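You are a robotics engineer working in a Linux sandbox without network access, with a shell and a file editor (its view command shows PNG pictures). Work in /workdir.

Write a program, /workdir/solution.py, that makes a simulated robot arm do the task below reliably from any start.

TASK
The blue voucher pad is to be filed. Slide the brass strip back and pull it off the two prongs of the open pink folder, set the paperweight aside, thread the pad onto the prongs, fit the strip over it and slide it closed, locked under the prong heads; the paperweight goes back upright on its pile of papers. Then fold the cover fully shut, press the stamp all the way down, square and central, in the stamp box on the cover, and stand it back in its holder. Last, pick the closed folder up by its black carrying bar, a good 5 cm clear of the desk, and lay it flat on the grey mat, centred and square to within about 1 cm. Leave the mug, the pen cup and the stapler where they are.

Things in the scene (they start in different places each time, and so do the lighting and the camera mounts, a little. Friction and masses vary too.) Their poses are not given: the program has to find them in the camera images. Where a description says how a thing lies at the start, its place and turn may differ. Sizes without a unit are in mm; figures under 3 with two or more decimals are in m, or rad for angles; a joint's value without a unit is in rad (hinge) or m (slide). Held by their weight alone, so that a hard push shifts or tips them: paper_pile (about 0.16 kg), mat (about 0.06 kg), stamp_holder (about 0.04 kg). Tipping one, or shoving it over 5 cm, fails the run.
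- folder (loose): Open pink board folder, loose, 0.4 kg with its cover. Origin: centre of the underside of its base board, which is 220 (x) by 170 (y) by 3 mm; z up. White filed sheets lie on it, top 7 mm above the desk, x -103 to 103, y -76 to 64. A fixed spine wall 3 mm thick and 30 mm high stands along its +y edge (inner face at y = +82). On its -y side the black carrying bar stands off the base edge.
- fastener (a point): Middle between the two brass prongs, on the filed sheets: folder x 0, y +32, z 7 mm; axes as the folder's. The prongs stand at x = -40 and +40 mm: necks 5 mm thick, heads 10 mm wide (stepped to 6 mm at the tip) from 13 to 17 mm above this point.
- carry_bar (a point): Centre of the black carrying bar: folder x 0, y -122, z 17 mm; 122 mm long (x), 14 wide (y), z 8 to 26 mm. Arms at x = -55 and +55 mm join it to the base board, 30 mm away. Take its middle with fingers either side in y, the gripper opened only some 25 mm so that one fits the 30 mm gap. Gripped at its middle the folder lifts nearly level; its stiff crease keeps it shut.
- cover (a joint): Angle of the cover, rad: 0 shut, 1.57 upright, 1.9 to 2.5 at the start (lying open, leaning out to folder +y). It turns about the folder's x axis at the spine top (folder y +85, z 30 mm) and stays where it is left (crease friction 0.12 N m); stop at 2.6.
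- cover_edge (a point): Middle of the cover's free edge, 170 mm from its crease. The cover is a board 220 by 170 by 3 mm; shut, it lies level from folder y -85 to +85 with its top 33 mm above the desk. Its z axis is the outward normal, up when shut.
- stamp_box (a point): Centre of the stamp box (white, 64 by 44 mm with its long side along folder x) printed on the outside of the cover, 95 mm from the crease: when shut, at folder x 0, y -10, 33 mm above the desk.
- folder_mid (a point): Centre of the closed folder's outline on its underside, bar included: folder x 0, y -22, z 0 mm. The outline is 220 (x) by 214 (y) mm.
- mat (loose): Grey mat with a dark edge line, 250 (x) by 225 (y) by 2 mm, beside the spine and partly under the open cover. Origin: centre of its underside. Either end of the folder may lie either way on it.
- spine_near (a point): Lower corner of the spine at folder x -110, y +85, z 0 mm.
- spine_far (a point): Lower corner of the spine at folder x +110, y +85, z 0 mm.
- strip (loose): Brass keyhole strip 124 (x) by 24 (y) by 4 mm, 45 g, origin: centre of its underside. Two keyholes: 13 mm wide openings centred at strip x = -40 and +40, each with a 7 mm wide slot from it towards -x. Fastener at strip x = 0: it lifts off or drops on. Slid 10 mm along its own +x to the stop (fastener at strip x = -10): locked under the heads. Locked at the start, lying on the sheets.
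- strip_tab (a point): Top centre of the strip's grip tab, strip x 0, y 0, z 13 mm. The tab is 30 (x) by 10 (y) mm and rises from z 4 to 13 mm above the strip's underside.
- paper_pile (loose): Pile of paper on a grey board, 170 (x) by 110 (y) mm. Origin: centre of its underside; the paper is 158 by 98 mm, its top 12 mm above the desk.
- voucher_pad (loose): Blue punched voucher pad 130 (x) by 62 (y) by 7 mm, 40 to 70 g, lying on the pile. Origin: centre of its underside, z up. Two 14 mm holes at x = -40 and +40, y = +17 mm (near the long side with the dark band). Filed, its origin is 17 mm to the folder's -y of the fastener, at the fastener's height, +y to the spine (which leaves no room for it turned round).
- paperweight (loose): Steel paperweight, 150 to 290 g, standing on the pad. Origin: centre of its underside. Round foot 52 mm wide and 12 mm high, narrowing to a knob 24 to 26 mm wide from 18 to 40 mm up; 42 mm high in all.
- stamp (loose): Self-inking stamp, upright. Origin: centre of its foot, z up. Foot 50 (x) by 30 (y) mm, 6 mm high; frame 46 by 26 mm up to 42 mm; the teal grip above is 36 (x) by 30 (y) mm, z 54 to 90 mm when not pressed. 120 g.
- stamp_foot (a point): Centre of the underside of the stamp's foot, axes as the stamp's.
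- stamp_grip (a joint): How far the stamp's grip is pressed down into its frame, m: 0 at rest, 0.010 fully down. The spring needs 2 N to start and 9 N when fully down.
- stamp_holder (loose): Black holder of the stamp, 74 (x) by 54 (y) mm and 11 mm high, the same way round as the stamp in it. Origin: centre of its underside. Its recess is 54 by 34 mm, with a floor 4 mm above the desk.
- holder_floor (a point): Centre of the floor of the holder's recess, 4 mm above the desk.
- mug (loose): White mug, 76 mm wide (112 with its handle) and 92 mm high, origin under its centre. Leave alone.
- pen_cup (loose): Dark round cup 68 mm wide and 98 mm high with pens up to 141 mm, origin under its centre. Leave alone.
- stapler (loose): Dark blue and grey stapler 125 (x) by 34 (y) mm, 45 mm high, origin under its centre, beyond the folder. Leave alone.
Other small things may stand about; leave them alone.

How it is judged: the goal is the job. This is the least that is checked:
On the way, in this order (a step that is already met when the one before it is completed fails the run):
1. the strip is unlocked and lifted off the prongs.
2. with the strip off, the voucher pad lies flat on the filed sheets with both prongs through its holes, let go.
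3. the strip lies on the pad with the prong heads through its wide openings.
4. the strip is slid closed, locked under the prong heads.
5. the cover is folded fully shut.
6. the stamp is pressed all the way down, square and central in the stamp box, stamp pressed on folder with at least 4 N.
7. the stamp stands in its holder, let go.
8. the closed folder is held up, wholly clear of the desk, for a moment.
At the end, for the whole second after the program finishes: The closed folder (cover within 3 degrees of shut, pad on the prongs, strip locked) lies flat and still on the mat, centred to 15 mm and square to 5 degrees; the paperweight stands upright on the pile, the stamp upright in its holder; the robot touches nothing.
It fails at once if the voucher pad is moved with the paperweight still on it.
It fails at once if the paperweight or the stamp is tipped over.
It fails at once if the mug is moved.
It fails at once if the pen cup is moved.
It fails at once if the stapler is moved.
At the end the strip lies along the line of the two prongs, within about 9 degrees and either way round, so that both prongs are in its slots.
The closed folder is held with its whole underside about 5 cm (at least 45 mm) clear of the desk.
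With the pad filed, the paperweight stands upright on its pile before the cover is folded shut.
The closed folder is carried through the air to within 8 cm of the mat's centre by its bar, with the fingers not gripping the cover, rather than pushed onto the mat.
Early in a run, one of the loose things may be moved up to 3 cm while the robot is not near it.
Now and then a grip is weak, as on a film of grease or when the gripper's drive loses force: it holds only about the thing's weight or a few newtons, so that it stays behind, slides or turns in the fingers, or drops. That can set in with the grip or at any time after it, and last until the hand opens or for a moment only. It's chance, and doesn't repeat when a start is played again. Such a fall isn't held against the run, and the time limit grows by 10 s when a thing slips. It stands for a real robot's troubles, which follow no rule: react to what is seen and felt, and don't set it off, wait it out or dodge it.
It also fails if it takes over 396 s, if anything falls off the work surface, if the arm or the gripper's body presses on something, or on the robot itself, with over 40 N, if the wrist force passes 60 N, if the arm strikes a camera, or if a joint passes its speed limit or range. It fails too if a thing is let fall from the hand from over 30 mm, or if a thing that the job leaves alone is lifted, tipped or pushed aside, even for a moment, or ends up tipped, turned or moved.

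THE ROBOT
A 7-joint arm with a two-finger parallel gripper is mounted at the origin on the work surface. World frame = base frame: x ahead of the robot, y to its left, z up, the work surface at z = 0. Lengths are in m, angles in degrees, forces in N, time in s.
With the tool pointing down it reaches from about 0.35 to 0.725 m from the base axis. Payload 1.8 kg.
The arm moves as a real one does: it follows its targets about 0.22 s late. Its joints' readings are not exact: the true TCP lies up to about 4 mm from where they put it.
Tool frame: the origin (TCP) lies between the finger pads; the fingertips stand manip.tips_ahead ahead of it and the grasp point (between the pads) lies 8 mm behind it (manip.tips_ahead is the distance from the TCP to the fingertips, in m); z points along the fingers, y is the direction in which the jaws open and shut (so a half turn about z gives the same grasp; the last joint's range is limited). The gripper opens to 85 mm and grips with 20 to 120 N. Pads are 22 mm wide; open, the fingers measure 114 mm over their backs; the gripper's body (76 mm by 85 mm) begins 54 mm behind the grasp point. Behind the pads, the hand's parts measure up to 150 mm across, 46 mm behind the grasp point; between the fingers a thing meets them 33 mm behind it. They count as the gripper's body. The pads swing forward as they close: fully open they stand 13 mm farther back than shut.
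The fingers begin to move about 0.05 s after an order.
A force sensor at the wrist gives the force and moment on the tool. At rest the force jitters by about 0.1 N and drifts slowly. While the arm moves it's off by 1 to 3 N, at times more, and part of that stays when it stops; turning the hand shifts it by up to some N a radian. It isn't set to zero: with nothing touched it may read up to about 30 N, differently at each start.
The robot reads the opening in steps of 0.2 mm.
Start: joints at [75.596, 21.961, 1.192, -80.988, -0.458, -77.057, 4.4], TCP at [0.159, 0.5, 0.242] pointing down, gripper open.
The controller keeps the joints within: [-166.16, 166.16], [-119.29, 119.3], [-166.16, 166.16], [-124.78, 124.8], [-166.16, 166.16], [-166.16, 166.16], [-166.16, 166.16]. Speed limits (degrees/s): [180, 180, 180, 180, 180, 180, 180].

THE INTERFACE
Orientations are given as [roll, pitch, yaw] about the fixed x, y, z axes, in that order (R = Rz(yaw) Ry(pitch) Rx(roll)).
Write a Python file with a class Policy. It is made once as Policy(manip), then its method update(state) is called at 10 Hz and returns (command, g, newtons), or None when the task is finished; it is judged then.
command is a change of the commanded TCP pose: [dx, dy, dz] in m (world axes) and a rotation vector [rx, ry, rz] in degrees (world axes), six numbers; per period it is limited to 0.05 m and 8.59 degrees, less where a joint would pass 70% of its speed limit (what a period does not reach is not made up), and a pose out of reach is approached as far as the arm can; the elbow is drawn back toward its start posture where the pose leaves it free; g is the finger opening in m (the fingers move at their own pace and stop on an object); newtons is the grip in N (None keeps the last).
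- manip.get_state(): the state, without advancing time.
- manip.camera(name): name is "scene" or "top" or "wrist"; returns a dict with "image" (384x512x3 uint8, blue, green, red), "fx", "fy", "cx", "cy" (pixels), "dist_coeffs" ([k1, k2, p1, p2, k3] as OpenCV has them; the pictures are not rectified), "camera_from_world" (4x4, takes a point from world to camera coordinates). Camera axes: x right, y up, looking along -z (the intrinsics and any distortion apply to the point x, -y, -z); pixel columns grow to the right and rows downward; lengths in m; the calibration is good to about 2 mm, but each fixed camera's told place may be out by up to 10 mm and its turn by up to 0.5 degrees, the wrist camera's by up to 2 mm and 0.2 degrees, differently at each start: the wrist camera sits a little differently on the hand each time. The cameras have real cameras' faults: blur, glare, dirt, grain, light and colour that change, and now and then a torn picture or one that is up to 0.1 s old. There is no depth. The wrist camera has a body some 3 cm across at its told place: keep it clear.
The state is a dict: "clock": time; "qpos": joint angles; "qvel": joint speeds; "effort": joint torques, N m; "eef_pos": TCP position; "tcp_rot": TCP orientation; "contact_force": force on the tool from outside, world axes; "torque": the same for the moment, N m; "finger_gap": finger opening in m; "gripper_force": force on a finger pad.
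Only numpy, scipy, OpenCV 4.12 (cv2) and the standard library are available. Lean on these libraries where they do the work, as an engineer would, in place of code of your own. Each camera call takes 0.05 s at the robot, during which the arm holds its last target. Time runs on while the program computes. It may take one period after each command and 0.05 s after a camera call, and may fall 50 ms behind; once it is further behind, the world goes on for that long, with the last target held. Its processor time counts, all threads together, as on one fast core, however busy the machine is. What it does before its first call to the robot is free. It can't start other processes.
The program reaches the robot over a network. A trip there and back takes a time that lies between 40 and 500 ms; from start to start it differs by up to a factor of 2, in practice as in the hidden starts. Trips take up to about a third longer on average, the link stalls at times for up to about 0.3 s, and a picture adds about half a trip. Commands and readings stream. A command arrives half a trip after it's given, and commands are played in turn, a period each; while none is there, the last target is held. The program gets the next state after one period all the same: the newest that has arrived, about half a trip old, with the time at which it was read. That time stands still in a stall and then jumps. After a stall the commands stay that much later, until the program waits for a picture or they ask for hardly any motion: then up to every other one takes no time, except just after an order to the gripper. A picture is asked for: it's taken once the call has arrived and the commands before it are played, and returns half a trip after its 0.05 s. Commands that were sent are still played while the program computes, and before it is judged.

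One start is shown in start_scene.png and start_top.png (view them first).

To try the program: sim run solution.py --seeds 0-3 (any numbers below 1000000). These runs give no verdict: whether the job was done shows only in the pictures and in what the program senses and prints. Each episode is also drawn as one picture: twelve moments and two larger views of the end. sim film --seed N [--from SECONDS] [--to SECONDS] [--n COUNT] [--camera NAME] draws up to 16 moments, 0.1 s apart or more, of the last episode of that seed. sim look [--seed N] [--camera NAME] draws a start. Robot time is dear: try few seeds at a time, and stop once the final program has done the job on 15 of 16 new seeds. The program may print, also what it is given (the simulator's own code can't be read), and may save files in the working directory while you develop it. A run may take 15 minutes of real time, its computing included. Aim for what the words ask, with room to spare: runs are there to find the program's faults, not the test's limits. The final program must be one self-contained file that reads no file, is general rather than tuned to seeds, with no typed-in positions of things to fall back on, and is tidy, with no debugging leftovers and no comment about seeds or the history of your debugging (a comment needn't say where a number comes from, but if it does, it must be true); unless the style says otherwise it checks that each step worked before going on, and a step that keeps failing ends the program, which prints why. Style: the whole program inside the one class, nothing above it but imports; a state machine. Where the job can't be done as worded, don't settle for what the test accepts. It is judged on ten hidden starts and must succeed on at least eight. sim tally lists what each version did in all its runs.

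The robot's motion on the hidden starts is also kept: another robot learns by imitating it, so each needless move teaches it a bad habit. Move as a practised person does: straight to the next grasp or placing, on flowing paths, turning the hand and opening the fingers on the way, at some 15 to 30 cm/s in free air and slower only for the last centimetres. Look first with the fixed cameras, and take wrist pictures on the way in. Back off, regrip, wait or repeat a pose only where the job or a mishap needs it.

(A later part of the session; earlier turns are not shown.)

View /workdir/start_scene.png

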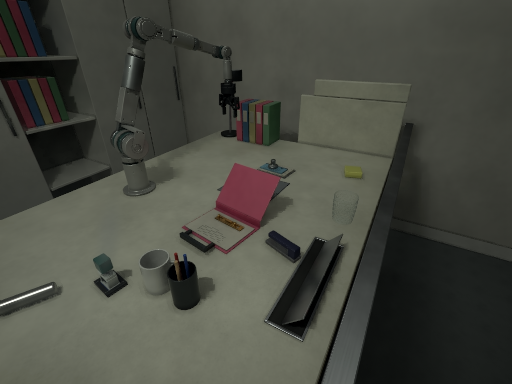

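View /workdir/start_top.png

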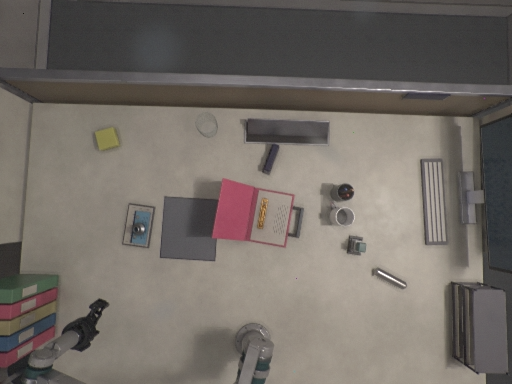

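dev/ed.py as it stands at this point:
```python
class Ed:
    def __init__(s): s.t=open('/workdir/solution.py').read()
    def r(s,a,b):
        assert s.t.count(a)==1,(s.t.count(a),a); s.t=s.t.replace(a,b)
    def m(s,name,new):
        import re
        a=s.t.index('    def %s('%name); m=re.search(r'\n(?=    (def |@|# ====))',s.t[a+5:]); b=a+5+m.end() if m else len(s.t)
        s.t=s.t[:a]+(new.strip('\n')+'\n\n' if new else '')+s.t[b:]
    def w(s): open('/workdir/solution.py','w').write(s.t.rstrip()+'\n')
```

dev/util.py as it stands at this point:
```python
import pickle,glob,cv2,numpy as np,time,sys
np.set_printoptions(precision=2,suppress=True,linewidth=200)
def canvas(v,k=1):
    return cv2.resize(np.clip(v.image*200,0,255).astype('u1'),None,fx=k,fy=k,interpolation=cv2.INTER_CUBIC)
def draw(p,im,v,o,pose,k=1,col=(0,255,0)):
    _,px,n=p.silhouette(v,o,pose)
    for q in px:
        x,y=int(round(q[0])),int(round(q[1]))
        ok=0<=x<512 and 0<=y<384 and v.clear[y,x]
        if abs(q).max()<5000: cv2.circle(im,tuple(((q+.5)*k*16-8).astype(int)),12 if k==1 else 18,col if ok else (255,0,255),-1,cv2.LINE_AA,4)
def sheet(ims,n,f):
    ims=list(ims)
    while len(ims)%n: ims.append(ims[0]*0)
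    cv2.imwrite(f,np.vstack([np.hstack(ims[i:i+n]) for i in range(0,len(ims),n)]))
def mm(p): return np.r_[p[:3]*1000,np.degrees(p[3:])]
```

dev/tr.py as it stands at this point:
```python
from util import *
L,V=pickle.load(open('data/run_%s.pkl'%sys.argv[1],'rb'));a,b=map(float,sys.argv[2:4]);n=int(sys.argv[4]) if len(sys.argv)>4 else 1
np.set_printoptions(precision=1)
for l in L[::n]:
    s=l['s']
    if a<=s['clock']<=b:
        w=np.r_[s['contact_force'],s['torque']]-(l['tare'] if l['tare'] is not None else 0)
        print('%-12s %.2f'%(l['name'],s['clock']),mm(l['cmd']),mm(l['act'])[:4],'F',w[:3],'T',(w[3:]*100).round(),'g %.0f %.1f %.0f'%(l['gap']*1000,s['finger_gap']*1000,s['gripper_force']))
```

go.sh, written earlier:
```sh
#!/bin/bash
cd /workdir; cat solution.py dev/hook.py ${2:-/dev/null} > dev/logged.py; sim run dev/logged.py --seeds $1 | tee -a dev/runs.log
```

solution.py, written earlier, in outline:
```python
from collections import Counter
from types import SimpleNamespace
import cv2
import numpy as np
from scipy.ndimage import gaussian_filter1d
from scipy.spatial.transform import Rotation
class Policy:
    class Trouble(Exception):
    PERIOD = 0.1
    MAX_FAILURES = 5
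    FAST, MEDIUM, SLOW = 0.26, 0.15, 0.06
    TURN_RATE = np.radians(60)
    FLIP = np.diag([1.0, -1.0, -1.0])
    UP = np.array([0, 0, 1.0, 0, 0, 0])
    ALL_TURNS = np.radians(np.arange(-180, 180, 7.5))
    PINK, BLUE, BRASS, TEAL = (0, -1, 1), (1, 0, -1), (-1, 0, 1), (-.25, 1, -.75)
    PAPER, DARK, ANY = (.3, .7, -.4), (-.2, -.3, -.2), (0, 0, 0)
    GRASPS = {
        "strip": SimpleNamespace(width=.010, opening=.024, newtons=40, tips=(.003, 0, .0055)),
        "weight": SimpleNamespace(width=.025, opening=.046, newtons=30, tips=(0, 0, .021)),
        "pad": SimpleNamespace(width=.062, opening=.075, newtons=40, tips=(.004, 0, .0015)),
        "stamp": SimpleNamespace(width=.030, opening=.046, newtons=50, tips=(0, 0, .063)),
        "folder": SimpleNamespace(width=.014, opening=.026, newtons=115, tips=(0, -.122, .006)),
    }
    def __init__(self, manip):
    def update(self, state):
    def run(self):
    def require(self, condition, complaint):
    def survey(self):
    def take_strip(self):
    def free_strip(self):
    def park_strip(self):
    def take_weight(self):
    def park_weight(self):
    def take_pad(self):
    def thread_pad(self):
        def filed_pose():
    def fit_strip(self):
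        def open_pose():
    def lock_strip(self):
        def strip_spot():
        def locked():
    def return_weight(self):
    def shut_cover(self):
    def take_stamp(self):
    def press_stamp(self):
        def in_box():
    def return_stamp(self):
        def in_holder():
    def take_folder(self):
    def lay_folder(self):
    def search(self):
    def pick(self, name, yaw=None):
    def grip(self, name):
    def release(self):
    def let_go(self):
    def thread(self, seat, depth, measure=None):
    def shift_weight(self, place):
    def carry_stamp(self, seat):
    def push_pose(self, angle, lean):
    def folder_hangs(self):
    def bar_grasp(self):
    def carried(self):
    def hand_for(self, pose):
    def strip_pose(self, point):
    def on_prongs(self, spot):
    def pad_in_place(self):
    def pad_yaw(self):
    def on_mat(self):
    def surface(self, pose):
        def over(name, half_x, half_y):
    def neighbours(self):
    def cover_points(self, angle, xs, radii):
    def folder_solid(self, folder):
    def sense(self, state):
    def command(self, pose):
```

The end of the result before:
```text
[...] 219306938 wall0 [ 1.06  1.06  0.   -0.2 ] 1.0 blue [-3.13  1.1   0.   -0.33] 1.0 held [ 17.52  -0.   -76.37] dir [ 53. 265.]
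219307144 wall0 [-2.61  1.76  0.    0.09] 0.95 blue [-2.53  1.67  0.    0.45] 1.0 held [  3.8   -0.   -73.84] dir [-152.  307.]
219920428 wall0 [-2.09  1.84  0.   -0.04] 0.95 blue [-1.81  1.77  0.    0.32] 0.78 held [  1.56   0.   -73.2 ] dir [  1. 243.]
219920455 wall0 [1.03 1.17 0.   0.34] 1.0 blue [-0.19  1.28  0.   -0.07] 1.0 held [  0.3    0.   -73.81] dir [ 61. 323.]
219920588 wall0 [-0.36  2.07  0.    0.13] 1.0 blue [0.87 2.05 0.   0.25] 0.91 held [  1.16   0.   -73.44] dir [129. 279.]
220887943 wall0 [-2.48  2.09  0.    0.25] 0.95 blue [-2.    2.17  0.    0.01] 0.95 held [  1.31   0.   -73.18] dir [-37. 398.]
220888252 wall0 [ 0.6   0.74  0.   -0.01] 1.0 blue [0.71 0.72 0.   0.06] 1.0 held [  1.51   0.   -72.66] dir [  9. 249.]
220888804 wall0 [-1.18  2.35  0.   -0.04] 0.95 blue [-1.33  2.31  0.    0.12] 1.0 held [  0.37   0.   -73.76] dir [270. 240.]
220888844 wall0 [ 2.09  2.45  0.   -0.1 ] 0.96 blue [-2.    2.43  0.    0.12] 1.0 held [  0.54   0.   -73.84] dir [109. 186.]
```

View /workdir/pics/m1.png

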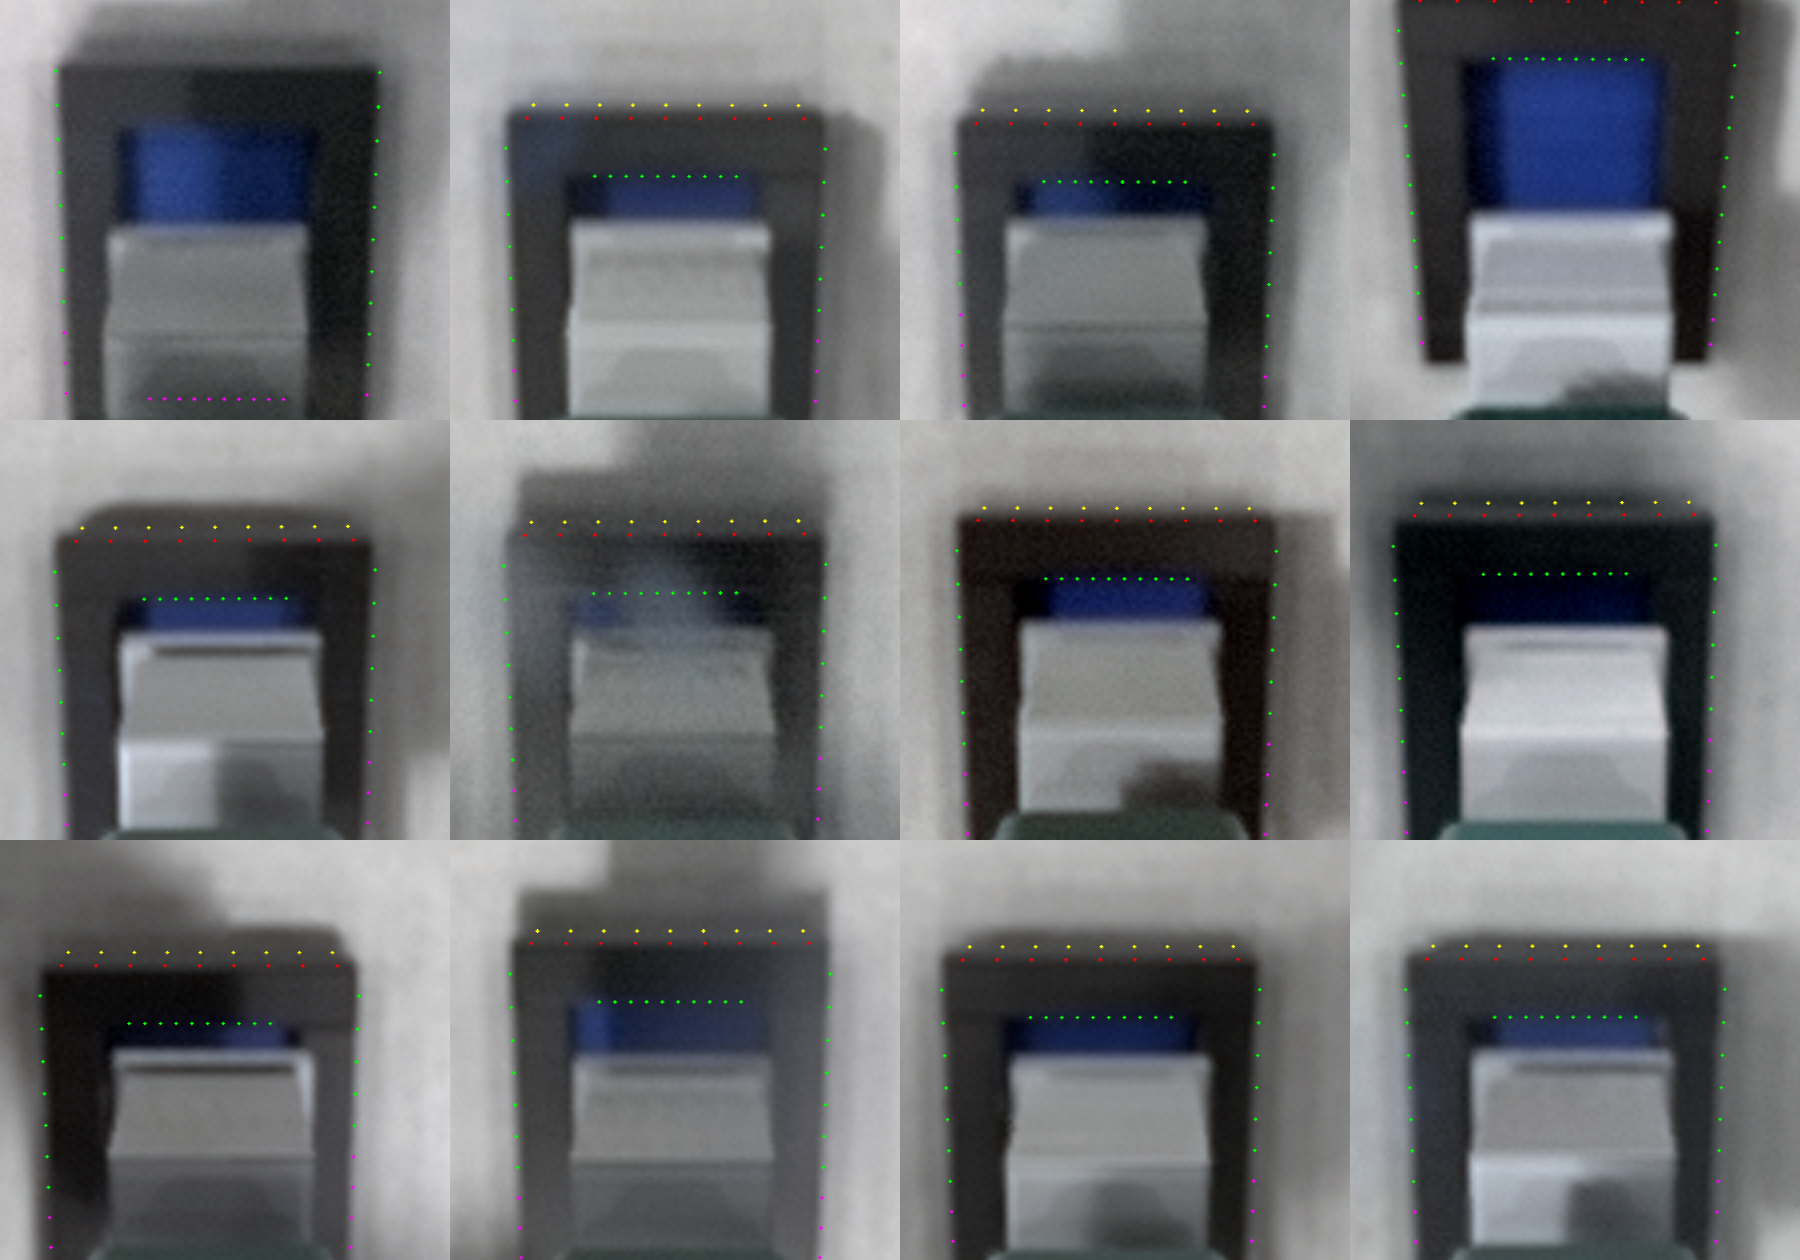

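```bash
cd /workdir && cat > dev/e24.py <<'E'
from ed import *
e=Ed()
e.r('''        yield from self.pick("strip")
        if self.filed:
            return "lock strip" if on_prongs else "fit strip"
        return "free strip" if on_prongs else "park strip"
''','''        propped = self.poses["strip"][2] > self.surface(self.poses["strip"]) + .002
        yield from self.pick("strip")
        self.slid |= propped
        if on_prongs:
            return "lock strip" if self.filed else "free strip"
        return "fit strip" if self.filed and not propped else "park strip"
''')
e.m("park_strip",'''
    def park_strip(self):
        """Lay the strip on the sheets, clear of where the pad goes."""
        goal = self.hand_for(self.strip_pose([0, -.057, .0075]))
        yield from self.set_down(goal, max(self.hand[2], goal[2] + (.035 if self.filed else .026)), .008)
        return "take strip" if self.filed else "take weight"
''')
e.m("shift_weight",'''
    def set_down(self, goal, height, doubt):
        """Carry the held thing over at a height and put it down, the last `doubt` by feel if it has slid."""
        def time_to_feel():
            return self.slid and self.hand[2] < goal[2] + doubt + .005 and np.hypot(*(self.hand - goal)[:2]) < .004

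        yield from self.move((self.at_height(self.hand, height), .1), (self.at_height(goal, height), self.MEDIUM),
                             (goal + .018 * self.UP, .1), (goal, .05), blend=.5, until=time_to_feel)
        if self.slid:
            yield from self.creep(goal, .02, 3, lead=.005)
        yield from self.release()

    def shift_weight(self, place):
        """Carry the paperweight low to a place and stand it there."""
        goal = self.hand + [*(place - self.carried()[:3]), 0, 0, 0] + .0007 * self.UP
        height = self.hand[2] - self.carried()[2] + self.poses["pile"][2] + (.037 if self.filed else .042)
        yield from self.set_down(goal, height, .019)
''')
e.m("thread",'''
    def thread(self, seat, depth, measure):
        """Lower the held thing into a seat that it enters for the last `depth`, sighting it first.

        If it catches, the next try aims a little to one side along the line of sight, then to the other.
        """
        hover = self.hand[2]
        for aside in (0, -.0015, .0015):
            yield from self.observe(measure)
            goal = self.compose(self.hand_for(seat()), self.level([aside, 0, .0004]))
            yield from self.move((goal + (depth + .006) * self.UP, self.SLOW), (goal + (depth + .002) * self.UP, .02),
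                                 blend=.3)
            free = yield from self.creep(goal + max(depth - .008, .001) * self.UP, .025, 3, wait=False)
            free = free and (yield from self.creep(goal, .025, 3, lead=.008))
            short = self.actual[2] - goal[2]
            if short < .4 * depth:
                self.held[2] -= 0 if free else max(short, 0)
                return
            print(f"{self.state['clock']:.1f} s: the {self.wanted} caught on the way down")
            yield from self.move((self.at_height(goal, hover), self.SLOW), blend=.3)
        raise self.Trouble(f"the {self.wanted} does not go down into place")
''')
e.r("self.thread(filed_pose, .017)","self.thread(filed_pose, .017, self.see_fastener)")
e.r("self.thread(open_pose, .010)","self.thread(open_pose, .010, self.see_fastener)")
e.m("see_astray",'''
    def see_astray_pad(self, view):
        """Sight a pad that has slipped, and may lie flat or be propped up on something."""
        outline = self.outlines["pad"]
        free = self.see(view, "pad", .05, .5, depth=.006, tilt=.1)
        quality = self.fit(view, outline, free, [.001, .001, 0, 0, 0, 0], (3,))[1]
        rest = self.surface(free)
        sighted = view.eye + (free[:3] - view.eye) * (view.eye[2] - rest) / (view.eye[2] - free[2])
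        flat, flat_quality = self.fit(view, outline, self.level(sighted, free[3]), [.01, .01, 0, .1, 0, 0])
        self.poses["pad"] = flat if flat_quality > quality - .12 and free[2] < rest + .005 else free

    def see_astray_strip(self, view):
        """Sight a strip that has slipped; its height follows from what it lies on."""
        folder = self.poses["folder"]
        self.poses["strip"][2] = self.surface(self.poses["strip"])
        pose = self.see(view, "strip", .05, .5)
        under = [self.surface(self.level(point)) for point in self.at(pose, self.corners((-.06, .06), (-.01, .01), [0]))]
        prongs = np.array([self.relative(pose, self.level(self.at(folder, [x, .032, 0]))) for x in (-.04, .04)])
        if not self.on_prongs(self.relative(folder, self.at_height(pose, 0))):
            under += [folder[2] + .024 for x, y in prongs[:, :2] if abs(x) < .064 and abs(y) < .014]
        self.poses["strip"][2] = max(self.surface(pose), .6 * max(under) + .4 * min(under))
        self.see(view, "strip", .012, step=.002)
''')
e.r('self.observe(lambda view: self.see_astray(view, "pad"))','self.observe(self.see_astray_pad)')
e.r('self.see_astray(view, "strip")','self.see_astray_strip(view)')
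e.m("see_stamp_over_holder",'''
    def see_stamp_over_holder(self, view):
        """Sight the holder, first by the blue floor of its recess, which no shadow imitates."""
        view, pose = self.see_stamp_in_hand(view), self.poses["holder"]
        for outline, reaches in (("recess", (6, 3)), ("holder", (2, 2))):
            pose, quality = self.fit(view, self.outlines[outline], pose, [.003, .003, 0, .03, 0, 0], reaches)
        if quality > .6:
            self.poses["holder"] = pose
        else:
            self.see(view, "holder", .02, .2, step=.002)
''')
e.r('''        grip = box(''','''        recess = line((.027, -.014, .011), (.027, .014, .011), (1, 0, 0), np.multiply(2, self.BLUE))
        grip = box(''')
e.r('''            "holder": holder,
''','''            "holder": np.vstack([holder, recess]),
            "recess": np.vstack([box((-.037, .037), (-.027, .027), .011, self.DARK, 0, "NS"), recess]),
''')
e.r("self.hand_for(seat) + .03 * self.UP, rise=.025, hang","self.hand_for(seat) + .033 * self.UP, rise=.03, hang")
e.r('''        self.require(quality > .42, f"the {self.wanted} is not where it should be in the fingers")''',
'''        least = .62 if self.slid and self.wanted == "stamp" else .42
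        self.require(quality > least, f"the {self.wanted} is not where it should be in the fingers")''')
e.r('''        yield from self.observe(self.see_stamp)
''','''        astray = "stamp" in self.unsure
        yield from self.observe(self.see_stamp)
''')
e.r('''        yield from self.pick("stamp")
''','''        maybe_tilted = astray and np.linalg.norm(self.poses["stamp"][:2] - self.poses["holder"][:2]) < .06
        yield from self.pick("stamp")
        self.slid |= maybe_tilted
''')
e.r('''        def in_box():
            return self.aligned(self.compose(self.poses["folder"], self.level([0, -.01, .033])), self.carried())

        yield from self.carry_stamp(in_box())''','''        yield from self.carry_stamp(self.in_box())''')
e.r("self.hand_for(in_box())","self.hand_for(self.in_box())")
e.r('''    def on_prongs(self''','''    def in_box(self):
        """The held stamp standing in the box on the cover."""
        return self.aligned(self.compose(self.poses["folder"], self.level([0, -.01, .033])), self.carried())

    def on_prongs(self''')
e.r('''        """After trouble: put down whatever is still held, open the fingers and draw back."""''','''        """After trouble: put down what is still held (the stamp on the flat cover), open the fingers, draw back."""''')
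e.r('''            thing = self.carried()
            drop = thing[2] - self.surface(thing)
            try:
                if drop > 0:
''','''            try:
                if name == "stamp" and self.surface(self.carried()) < .02:
                    yield from self.carry_stamp(self.in_box())
                drop = self.carried()[2] - self.surface(self.carried())
                if drop > 0:
''')
e.r("self.creep(self.hand - drop * self.UP, .04, 6, lead=.008)","self.creep(self.hand - drop * self.UP, .04, 4, lead=.008)")
e.w()
E
python3 dev/e24.py; python3 - <<'E'
import sys;sys.path.insert(0,'dev');sys.path.insert(0,'.')
from util import *
from solution import Policy
from types import SimpleNamespace as NS
for f in sorted(glob.glob('data/run_*')):
    L,V=pickle.load(open(f,'rb'))
    for r in V:
        if r['name'] in('take pad','take strip') and r['wanted'] in r.get('unsure',()) and r['fits']:
            p=Policy(NS(tips_ahead=.011));v=p.develop(r['shot']);n,g,q,ql,fr,cl=r['fits'][0];p.place_camera(v,fr);v.clear=np.unpackbits(cl).reshape(384,512)
            p.poses={k:x.copy() for k,x in r['poses'].items()};p.cover=r['cover'];p.filed=r['filed'];p.unsure=set(r['unsure']);p.wanted=r['wanted']
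            try:
                p.see_astray_pad(v) if p.wanted=='pad' else p.see_strip(v)
                print(f[9:18],r['t'],p.wanted,mm(p.poses[p.wanted]),'old',mm([x for x in r['fits'] if x[0]==p.wanted][-1][2]))
            except p.Trouble as e: print(f,e)
E
```

```text
218302348 32.3 pad [524.17 454.1   12.    14.46   0.     0.  ] old [523.28 453.85   9.99  14.54   0.38  -0.35]
218302348 47.6 pad [488.36  90.55  -1.87  -8.2    1.19  -0.51] old [487.99  90.62  -2.02  -8.22   0.86  -0.31]
219306547 29.3417 pad [523.96 467.67  11.83  11.17   0.     0.  ] old [523.63 467.48  10.85  11.26   1.21  -2.5 ]
219306773 29.0583 pad [455.88 363.02  11.66  13.89   0.     0.  ] old [455.88 363.02  11.66  13.89   0.     0.  ]
219306773 58.65 strip [551.49 -11.83  14.69  16.4    0.01  -0.  ] old [551.5  -11.83  14.69  16.4    0.     0.  ]
219306773 71.5583 strip [551.82 -11.89  14.5   16.46  -0.    -0.  ] old [551.82 -11.89  14.5   16.45   0.     0.  ]
219306773 84.2917 strip [552.06 -11.86  14.09  16.65   0.    -0.  ] old [552.07 -11.86  14.09  16.65   0.     0.  ]
219307144 9.8667 strip [501.32 105.64   6.82  -8.25   0.     0.  ] old [501.32 105.64   6.82  -8.25   0.     0.  ]
219307144 16.0083 strip [499.89 105.94   6.81  -7.98   0.     0.  ] old [499.89 105.94   6.81  -7.98   0.     0.  ]
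219920428 49.2333 strip [ 556.56 -123.53   14.1    13.13    0.01   -0.  ] old [ 556.56 -123.53   14.1    13.13    0.      0.  ]
219920588 39.75 strip [ 556.03 -172.45    6.64   -7.6     0.      0.  ] old [ 556.04 -172.45    6.64   -7.6     0.      0.  ]
220887943 26.7583 pad [383.29 431.5   11.89  -1.91   0.     0.  ] old [383.29 431.51  11.89  -1.91   0.     0.  ]
220887943 45.175 strip [535.54 -27.08   6.55   1.5    0.     0.  ] old [536.03 -26.89   9.47   1.71  -2.31  -0.32]
220887943 63.7333 strip [528.09  61.52  13.09   2.54   0.     0.  ] old [528.85  61.02  21.09   2.4    0.63   0.18]
220887943 71.55 strip [525.17  80.21  16.79   3.36   0.     0.  ] old [524.92  80.67  14.32   3.19   0.     0.  ]
```

```bash
cd /workdir && cat > dev/e25.py <<'E'
from ed import *
e=Ed()
e.r('''        self.poses["strip"][2] = self.surface(self.poses["strip"])
        pose = self.see(view, "strip", .05, .5)
''','''        for radius, swing in ((.05, .5), (.008, 0)):
            self.poses["strip"][2] = self.surface(self.poses["strip"])
            pose = self.see(view, "strip", radius, swing)
''')
e.r("abs(spot[1] - .032) < .005 and","abs(spot[1] - .032) < .0055 and")
e.r('''        spot = self.relative(folder, self.carried())
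        under = self.hand - [*self.turn(folder)[:, 0] * spot[0], 0, 0, 0] + .005 * self.UP
''','''        under = self.at_height(self.hand_for(self.strip_pose([0, .032, .007])), self.hand[2] + .005)
''')
e.r('''            stop = self.hand_for(self.strip_pose([(.01 + beyond) * np.cos(strip_spot()[3]), .032, height]))
            yield from self.move((self.at_height(self.hand, stop[2]), .005), (stop, .02), blend=.3)
''','''            now = self.relative(self.poses["folder"], self.carried())
            eased, stop = (self.hand_for(self.strip_pose([x, .032, height]))
                           for x in (now[0], (.01 + beyond) * np.cos(now[3])))
            yield from self.move((eased, .005), (stop, .02), blend=.3)
''')
e.w()
E
python3 dev/e25.py; dev/go.sh 12,16,18,19
```

```text
seed 12: ran (107.07 s, 0.55 s of it while the program computed)
  peaks (forces smoothed over 0.04 s; joint_speed as a share of its limit): {'wrist_N': 19.87, 'joint_speed': 0.29}
  printed:
    8.6 s, free strip: the strip has slipped out of the fingers
    54.0 s, return weight: the weight has slipped out of the fingers
    The job is done after 105.3 s.
    WEAK [['free strip', 7.3, 12, 2.8]]
    RUN 221583714 survey@0.0 take strip@1.0 free strip@7.2 take strip@9.6 free strip@13.2 park strip@15.4 take weight@17.6 park weight@23.3 take pad@26.0 thread pad@28.8 take strip@36.3 fit strip@40.4 lock strip@44.8 take weight@47.8 return weight@53.0 take weight@55.0 return weight@59.0 shut cover@63.5 take stamp@70.6 press stamp@76.6 return stamp@83.0 take folder@89.9 lay folder@97.6
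seed 16: ran (100.7 s, 0.46 s of it while the program computed)
  peaks (forces smoothed over 0.04 s; joint_speed as a share of its limit): {'wrist_N': 17.56, 'joint_speed': 0.22}
  printed:
    39.0 s, fit strip: the strip has slipped out of the fingers
    The job is done after 99.0 s.
    WEAK [['park weight', 18.9, 3, 8.4], ['fit strip', 38.2, 8, 5.3]]
    RUN 221583648 survey@0.0 take strip@0.8 free strip@7.5 park strip@10.0 take weight@12.1 park weight@18.4 take pad@23.5 thread pad@26.2 take strip@33.9 fit strip@38.0 take strip@39.9 fit strip@43.7 lock strip@47.8 take weight@50.6 return weight@56.9 shut cover@61.3 take stamp@67.6 press stamp@72.8 return stamp@78.5 take folder@84.4 lay folder@91.5
seed 18: ran (96.27 s, 0.37 s of it while the program computed)
  peaks (forces smoothed over 0.04 s; joint_speed as a share of its limit): {'wrist_N': 18.98, 'joint_speed': 0.29}
  printed:
    The job is done after 94.5 s.
    WEAK []
    RUN 221583633 survey@0.0 take strip@0.9 free strip@7.5 park strip@10.2 take weight@12.2 park weight@18.7 take pad@21.7 thread pad@24.8 take strip@32.6 fit strip@36.7 lock strip@41.2 take weight@44.1 return weight@50.6 shut cover@55.4 take stamp@62.3 press stamp@67.8 return stamp@73.6 take folder@79.5 lay folder@86.8
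seed 19: ran (103.88 s, 0.45 s of it while the program computed)
  peaks (forces smoothed over 0.04 s; joint_speed as a share of its limit): {'wrist_N': 18.71, 'joint_speed': 0.54}
  printed:
    86.1 s, take folder: the folder has slipped out of the fingers
    The job is done after 102.1 s.
    WEAK []
    RUN 221583693 survey@0.0 take strip@1.0 free strip@7.6 park strip@10.2 take weight@12.2 park weight@19.0 take pad@21.7 thread pad@24.5 take strip@32.6 fit strip@36.9 lock strip@41.4 take weight@44.4 return weight@50.5 shut cover@55.0 take stamp@62.2 press stamp@67.7 return stamp@73.4 take folder@79.4 take folder@87.1 lay folder@93.9
seed 12 drawn, picture: /workdir/pics/film_40_12.png
seed 16 drawn, picture: /workdir/pics/film_40_16.png
seed 18 drawn, picture: /workdir/pics/film_40_18.png
seed 19 drawn, picture: /workdir/pics/film_40_19.png
4 run
```

```bash
cd /workdir && cat > dev/ends.py <<'E'
from util import *
ims=[cv2.imread(sorted(glob.glob('pics/film_*_%s.png'%s),key=lambda f:int(f.split('_')[1]))[-1])[675:] for s in sys.argv[1:]]
ims=[np.hstack([i[:,:600],cv2.resize(i[120:360,720:1080],(675,450),interpolation=cv2.INTER_CUBIC)]) for i in ims]
sheet(ims,2 if len(ims)>1 else 1,'pics/m2.png')
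E
python3 dev/ends.py 12 16 18 19 9 8; python3 dev/tr.py 221583693 83.5 87.5 1 | cut -c1-150;  python3 dev/tr.py 221583714 78.5 90 3 | cut -c1-150
```

View /workdir/pics/m2.png

```text
take folder  83.50 [ 487.9 -254.9   32.7  -10.3  -18.     0. ] [ 487.4 -258.7   93.1  -10.1] F [ 0.5  0.5 -1.1] T [-1. 22. -1.] g 26 26.1 0
take folder  83.62 [ 487.9 -254.9   26.9  -10.3  -18.     0. ] [ 487.4 -258.7   77.5  -10.1] F [ 0.   1.4 -0.1] T [-1. 23. -2.] g 26 26.1 0
take folder  83.72 [ 487.9 -254.9   22.1  -10.3  -18.     0. ] [ 487.4 -258.7   65.3  -10.2] F [-0.6  0.5  0.4] T [-1. 22. -0.] g 26 26.1 0
take folder  83.83 [ 487.9 -254.9   19.1  -10.3  -18.     0. ] [ 487.4 -257.8   53.8  -10.3] F [-0.7 -0.  -0.5] T [-2. 23. -0.] g 26 26.1 0
take folder  83.92 [ 487.9 -254.9   17.9  -10.3  -18.     0. ] [ 487.5 -256.8   46.1  -10.3] F [-0.7  0.  -0.6] T [-0. 23. -1.] g 26 26.1 0
take folder  84.01 [ 487.9 -254.9   17.7  -10.3  -18.     0. ] [ 487.7 -256.2   39.8  -10.3] F [ 0.3  0.7 -0.1] T [-0. 22. -1.] g 26 26.1 0
take folder  84.08 [ 487.9 -254.9   17.7  -10.3  -18.     0. ] [ 487.8 -255.8   35.   -10.3] F [-0.2  0.5 -0.1] T [-0. 22. -1.] g 26 26.1 0
take folder  84.22 [ 487.9 -254.9   17.7  -10.3  -18.     0. ] [ 487.8 -255.3   27.4  -10.3] F [-0.1  0.2 -0.2] T [-0. 22. -1.] g 26 26.1 0
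take folder  84.31 [ 487.9 -254.9   17.7  -10.3  -18.     0. ] [ 487.8 -255.2   23.3  -10.3] F [-0.3  0.4 -0.3] T [-1. 23. -1.] g 26 26.1 0
take folder  84.42 [ 487.9 -254.9   17.7  -10.3  -18.     0. ] [ 487.8 -255.1   20.2  -10.3] F [0. 0. 0.] T [0. 0. 0.] g 0 26.1 0
take folder  84.52 [ 487.9 -254.9   17.7  -10.3  -18.     0. ] [ 487.8 -255.2   18.8  -10.3] F [-0.1  0.6 -0.2] T [-1. -1. -1.] g 0 26.1 0
take folder  84.62 [ 487.9 -254.9   17.7  -10.3  -18.     0. ] [ 487.8 -255.2   18.2  -10.3] F [-0.3  0.6  0. ] T [-1. -0. -0.] g 0 26.1 0
take folder  84.72 [ 487.9 -254.9   17.7  -10.3  -18.     0. ] [ 487.8 -255.2   17.9  -10.4] F [ 0.1  0.6 -0.1] T [-1. -0.  0.] g 0 26.1 0
take folder  84.80 [ 487.9 -254.9   17.7  -10.3  -18.     0. ] [ 487.9 -255.1   17.8  -10.4] F [-0.1  0.6 -0.2] T [-1. -1. -0.] g 0 20.1 0
take folder  84.92 [ 487.9 -254.9   17.7  -10.3  -18.     0. ] [ 488.5 -254.7   18.2   -9.9] F [-0.5  0.1  4.3] T [  5. -14.   2.] g 0 11.4 114
take folder  85.01 [ 487.9 -254.9   17.8  -10.3  -18.     0. ] [ 488.5 -254.7   18.1   -9.9] F [-0.7  0.5  4.5] T [ 12. -14.   7.] g 0 11.4 114
take folder  85.12 [ 487.9 -254.9   18.4  -10.3  -18.     0. ] [ 488.4 -254.7   17.9  -10. ] F [-1.2  0.6  4. ] T [ -2. -19.   5.] g 0 12.9 50
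take folder  85.20 [ 487.9 -254.9   20.4  -10.3  -18.     0. ] [ 488.3 -254.7   17.8  -10.1] F [-0.8  0.4  2.5] T [  5. -10.   8.] g 0 13.2 33
take folder  85.31 [ 487.9 -254.9   24.7  -10.3  -18.     0. ] [ 488.3 -254.7   17.8  -10.1] F [-0.8  0.5  2.7] T [ 5. -8. 12.] g 0 13.2 33
take folder  85.41 [ 487.9 -254.9   31.9  -10.3  -18.     0. ] [ 488.3 -254.7   17.8  -10.2] F [-1.1  0.5  3.1] T [ 5. -7. 12.] g 0 13.2 33
take folder  85.50 [ 487.9 -254.9   42.4  -10.3  -18.     0. ] [ 488.3 -254.6   17.8  -10.2] F [-0.9  0.4  2.9] T [  4. -11.  13.] g 0 13.2 33
take folder  85.61 [ 487.9 -254.9   55.5  -10.3  -18.     0. ] [ 488.2 -254.6   17.8  -10.3] F [-0.7  0.4  2.9] T [ -0. -16.   9.] g 0 13.2 32
take folder  85.72 [ 487.9 -254.9   70.2  -10.3  -18.     0. ] [ 487.4 -254.3   17.7  -10.5] F [0.7 0.4 3.4] T [ -8. -34.  -2.] g 0 13.2 33
take folder  85.82 [ 487.9 -254.9   84.1  -10.3  -18.     0. ] [ 485.  -253.5   17.8  -11.3] F [-0.   0.6 -3. ] T [-9. 11. -5.] g 0 13.2 32
take folder  85.92 [ 487.9 -254.9   94.7  -10.3  -18.     0. ] [ 483.8 -253.5   22.2  -11.2] F [ 0.   1.4 -2.7] T [-1.  8. -5.] g 0 13.2 27
take folder  86.03 [ 487.9 -254.9  100.6  -10.3  -18.     0. ] [ 485.3 -254.1   32.4  -10.8] F [ 0.1  1.1 -2.5] T [ 9.  4. -1.] g 0 13.2 17
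take folder  86.10 [ 487.9 -254.9  100.6  -10.3  -18.     0. ] [ 486.5 -254.4   41.4  -10.6] F [-1.1  0.4 -1.1] T [-0.  1.  0.] g 26 6.3 0
take folder  86.21 [ 487.9 -254.9  100.6  -10.3  -18.     0. ] [ 487.9 -254.8   56.3  -10.5] F [-0.4  1.1  0. ] T [-1.  0. -1.] g 26 0.0 0
take folder  86.29 [ 487.9 -254.9  100.6  -10.3  -18.     0. ] [ 488.  -255.    67.7  -10.5] F [ 0.   0.9 -0.2] T [-2.  0. -1.] g 26 0.0 0
take folder  86.39 [ 487.9 -254.9  101.1  -10.3  -18.     0. ] [ 488.1 -255.    80.5  -10.5] F [-0.   1.   0.2] T [-1. -2. -0.] g 26 0.0 0
take folder  86.50 [ 487.9 -254.9  106.1  -10.3  -18.     0. ] [ 488.2 -255.1   91.3  -10.4] F [-0.3  0.2  0.4] T [-1. -2. -1.] g 26 6.0 0
take folder  86.62 [ 487.9 -254.9  115.6  -10.3  -18.     0. ] [ 488.  -255.    97.3  -10.4] F [0.1 0.4 0.2] T [-1. -0. -0.] g 26 23.3 0
take folder  86.72 [ 487.9 -254.9  125.1  -10.3  -18.     0. ] [ 487.7 -255.    99.2  -10.4] F [ 0.1  0.1 -0.5] T [-1. -1.  0.] g 26 26.1 0
take folder  86.81 [ 487.9 -254.9  130.1  -10.3  -18.     0. ] [ 487.6 -255.    99.8  -10.4] F [ 0.1  0.4 -0.5] T [-1. -0. -1.] g 26 26.1 0
take folder  86.91 [ 487.9 -254.9  130.6  -10.3  -18.     0. ] [ 487.6 -255.   100.4  -10.4] F [-0.2  0.5  0. ] T [-0.  0.  0.] g 26 26.1 0
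take folder  87.00 [ 487.9 -254.9  130.6  -10.3  -18.     0. ] [ 487.5 -255.1  102.4  -10.4] F [-0.3  0.7  0.1] T [-0.  1.  0.] g 26 26.1 0
take folder  87.10 [ 487.9 -254.9  130.7  -10.3  -18.     0. ] [ 487.6 -255.1  107.8  -10.4] F [-0.5  1.  -0.6] T [-1. -1. -1.] g 26 26.1 0
take folder  87.22 [ 487.9 -254.9  132.2  -10.3  -18.     0. ] [ 487.9 -255.3  117.   -10.4] F [ 0.3  0.8 -0.8] T [-1. -2.  0.] g 26 26.1 0
take folder  87.25 [ 487.9 -254.9  137.3  -10.3  -18.     0. ] [ 488.  -255.3  119.6  -10.4] F [-0.3  0.9 -0. ] T [-1. -1.  1.] g 26 26.1 0
take folder  87.42 [ 487.9 -254.8  147.2  -10.3  -18.     0. ] [ 488.  -255.3  127.9  -10.4] F [ 0.4  0.5 -0.2] T [-1. -2. -1.] g 26 26.1 0
press stamp  78.62 [ 531.4 -192.3  239.1   -3.4   -0.    -0. ] [ 532.6 -301.1  234.7    4.7] F [-0.3 -1.2 -1.2] T [0. 2. 8.] g 0 29.1 52
press stamp  78.92 [ 532.  -141.9  209.1   -7.3   -0.    -0. ] [ 531.9 -244.2  246.7    0.4] F [ 0.9 -0.2 -0.2] T [ 1.  6. 10.] g 0 29.1 52
press stamp  79.22 [532.6 -93.  174.3 -11.1  -0.   -0. ] [ 533.1 -186.2  238.8   -3.8] F [ 1.   0.4 -0.5] T [ 4.  3. 14.] g 0 29.1 52
press stamp  79.52 [533.1 -51.5 144.8 -14.3  -0.   -0. ] [ 533.8 -134.6  209.6   -7.6] F [ 0.2 -0.3 -0.2] T [ 3.  4. 18.] g 0 29.1 52
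press stamp  79.81 [533.2 -44.4 139.8 -14.8  -0.   -0. ] [534.4 -87.1 179.  -11.3] F [ 0.5 -1.9 -0.5] T [ 1.  5. 20.] g 0 29.1 52
press stamp  80.12 [533.2 -44.4 139.8 -14.8  -0.   -0. ] [534.7 -47.9 151.9 -14.1] F [ 0.8  0.4 -0.2] T [ 7.  5. 22.] g 0 29.1 52
press stamp  80.86 [532.6 -44.4 130.9 -14.9  -0.   -0. ] [533.1 -44.7 139.9 -14.9] F [ 0.1 -0.1  0. ] T [ 3. -1. -1.] g 0 29.1 52
press stamp  81.11 [531.7 -44.3 114.5 -14.9  -0.   -0. ] [533.1 -44.6 139.7 -14.9] F [-0.1 -0.2  0.2] T [ 3. -0. -2.] g 0 29.1 52
press stamp  81.47 [531.7 -44.3 105.4 -14.9  -0.   -0. ] [532.5 -44.4 128.4 -14.9] F [0.1 0.4 0.1] T [ 2. -0. -1.] g 0 29.1 52
press stamp  81.75 [531.7 -44.3  97.3 -14.9  -0.   -0. ] [531.7 -44.3 114.7 -14.9] F [-0.1  0.1  0.2] T [ 1. -2.  0.] g 0 29.1 52
press stamp  82.01 [531.7 -44.3  96.9 -14.9  -0.   -0. ] [531.7 -44.3 106.3 -14.9] F [ 0.2  0.  -0.2] T [ 1. -0. -0.] g 0 29.1 52
press stamp  82.35 [531.7 -44.3  93.1 -14.9  -0.   -0. ] [531.8 -44.5  99.3 -14.9] F [-2.2  0.2  7.4] T [21. 43.  0.] g 0 29.1 53
press stamp  82.66 [531.7 -44.3  92.  -14.9  -0.   -0. ] [531.8 -44.5  97.4 -14.9] F [-2.9  0.3  9. ] T [24. 53.  1.] g 0 29.1 53
return stamp 82.97 [531.7 -44.3  91.4 -14.9  -0.   -0. ] [531.9 -44.5  95.9 -14.9] F [-4.8  0.9 14.8] T [38. 86.  1.] g 0 29.1 54
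return stamp 83.27 [531.7 -44.5 107.8 -14.9  -0.   -0. ] [531.9 -44.6  95.8 -14.9] F [-6.4  1.5 18.9] T [ 46. 113.   2.] g 0 29.1 54
return stamp 83.57 [531.5 -64.8 147.4 -13.3  -0.   -0. ] [531.9 -44.6  95.8 -14.9] F [-6.2  1.4 19.9] T [ 48. 117.   2.] g 0 29.1 55
return stamp 83.87 [ 531.  -111.7  183.6   -9.7   -0.    -0. ] [530.6 -45.  108.9 -14.7] F [ 0.2  0.9 -0.6] T [ 5.  0. -1.] g 0 29.1 52
return stamp 84.16 [ 530.5 -159.7  219.5   -6.    -0.    -0. ] [531.  -69.4 146.1 -12.8] F [ 0.3 -0.3  0.3] T [ 2. -2. -1.] g 0 29.1 52
return stamp 84.47 [ 530.  -212.1  242.5   -2.    -0.    -0. ] [ 530.8 -116.3  183.3   -9.1] F [-0.8  0.9 -0.5] T [-3. -2. -3.] g 0 29.1 52
return stamp 84.76 [ 529.4 -271.2  242.4    2.6   -0.    -0. ] [ 530.6 -163.   218.6   -5.3] F [-0.  -0.1 -0.2] T [-1. -3. -7.] g 0 29.1 52
return stamp 85.03 [ 528.8 -323.4  219.1    6.7   -0.    -0. ] [ 529.4 -209.5  239.6   -1.4] F [-0.6  0.9  0.8] T [-1. -3. -9.] g 0 29.1 52
return stamp 85.37 [ 528.3 -371.4  183.2   10.4   -0.    -0. ] [ 528.5 -275.4  239.2    3.6] F [ 0.   1.1 -0. ] T [ -2.  -7. -13.] g 0 29.1 52
return stamp 85.67 [ 527.9 -418.2  147.    14.    -0.    -0. ] [ 526.4 -328.   214.7    7.4] F [-0.1  0.7 -0.2] T [ -2.  -6. -16.] g 0 29.1 52
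return stamp 85.96 [ 527.7 -438.   114.6   15.5   -0.    -0. ] [ 525.4 -374.6  181.3   10.9] F [-1.2 -0.4  0.3] T [ -0.  -9. -18.] g 0 29.1 52
return stamp 86.27 [ 527.7 -438.3  109.8   15.5   -0.    -0. ] [ 524.2 -421.   143.9   14.3] F [-1.2 -0.1 -0.2] T [ -5.  -8. -20.] g 0 29.1 52
return stamp 86.57 [ 527.7 -438.3  109.8   15.5   -0.    -0. ] [ 527.6 -436.8  116.2   15.5] F [-0.4 -0.4  0. ] T [ -0.  -9. -21.] g 0 29.1 52
return stamp 87.30 [ 527.3 -437.2  101.1   15.4   -0.    -0.1] [ 528.2 -438.   110.1   15.6] F [ 0.3 -0.2 -0.2] T [ 0. -1. -0.] g 0 29.1 52
return stamp 87.58 [ 526.6 -436.    87.8   15.3   -0.    -0. ] [ 527.6 -438.4  109.7   15.6] F [ 0.   0.2 -0.2] T [-0. -1.  1.] g 0 29.1 52
return stamp 87.90 [ 526.6 -436.    86.1   15.3   -0.    -0. ] [ 526.  -438.2   99.    15.3] F [ 0.1 -0.  -0.2] T [0. 0. 1.] g 0 29.1 52
return stamp 88.19 [ 526.6 -436.    83.6   15.3   -0.    -0. ] [ 526.2 -436.2   88.3   15.2] F [ 0.2 -0.  -0. ] T [ 1. -0.  1.] g 0 29.1 52
return stamp 88.49 [ 526.6 -436.    80.2   15.3   -0.    -0. ] [ 526.4 -436.    86.2   15.2] F [-0.1 -0.1 -0.3] T [-0. -1.  2.] g 0 29.1 52
return stamp 88.80 [ 526.6 -436.    78.1   15.3   -0.    -0. ] [ 526.4 -435.9   82.7   15.2] F [ 0.2  0.2 -0.6] T [ 0.  1. -0.] g 0 29.1 52
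return stamp 89.10 [ 526.6 -436.    77.1   15.3   -0.    -0. ] [ 526.3 -436.    80.1   15.2] F [ 0.3 -0.1 -0. ] T [ 2. -1.  0.] g 0 29.1 52
return stamp 89.36 [ 526.6 -436.    77.1   15.3   -0.    -0. ] [ 526.3 -436.    78.1   15.2] F [ 0.3  0.3 -0.3] T [-1.  0.  1.] g 0 29.1 52
return stamp 89.68 [ 526.6 -436.    77.1   15.3   -0.    -0. ] [ 526.3 -436.    77.7   15.2] F [-0.2 -0.   2.1] T [ 6. -4.  1.] g 46 29.1 52
take folder  89.95 [ 526.6 -436.    78.7   15.3   -0.    -0. ] [ 526.2 -436.    77.3   15.3] F [ 0.1 -0.4  1.4] T [ 0. -1.  2.] g 46 32.8 0
```

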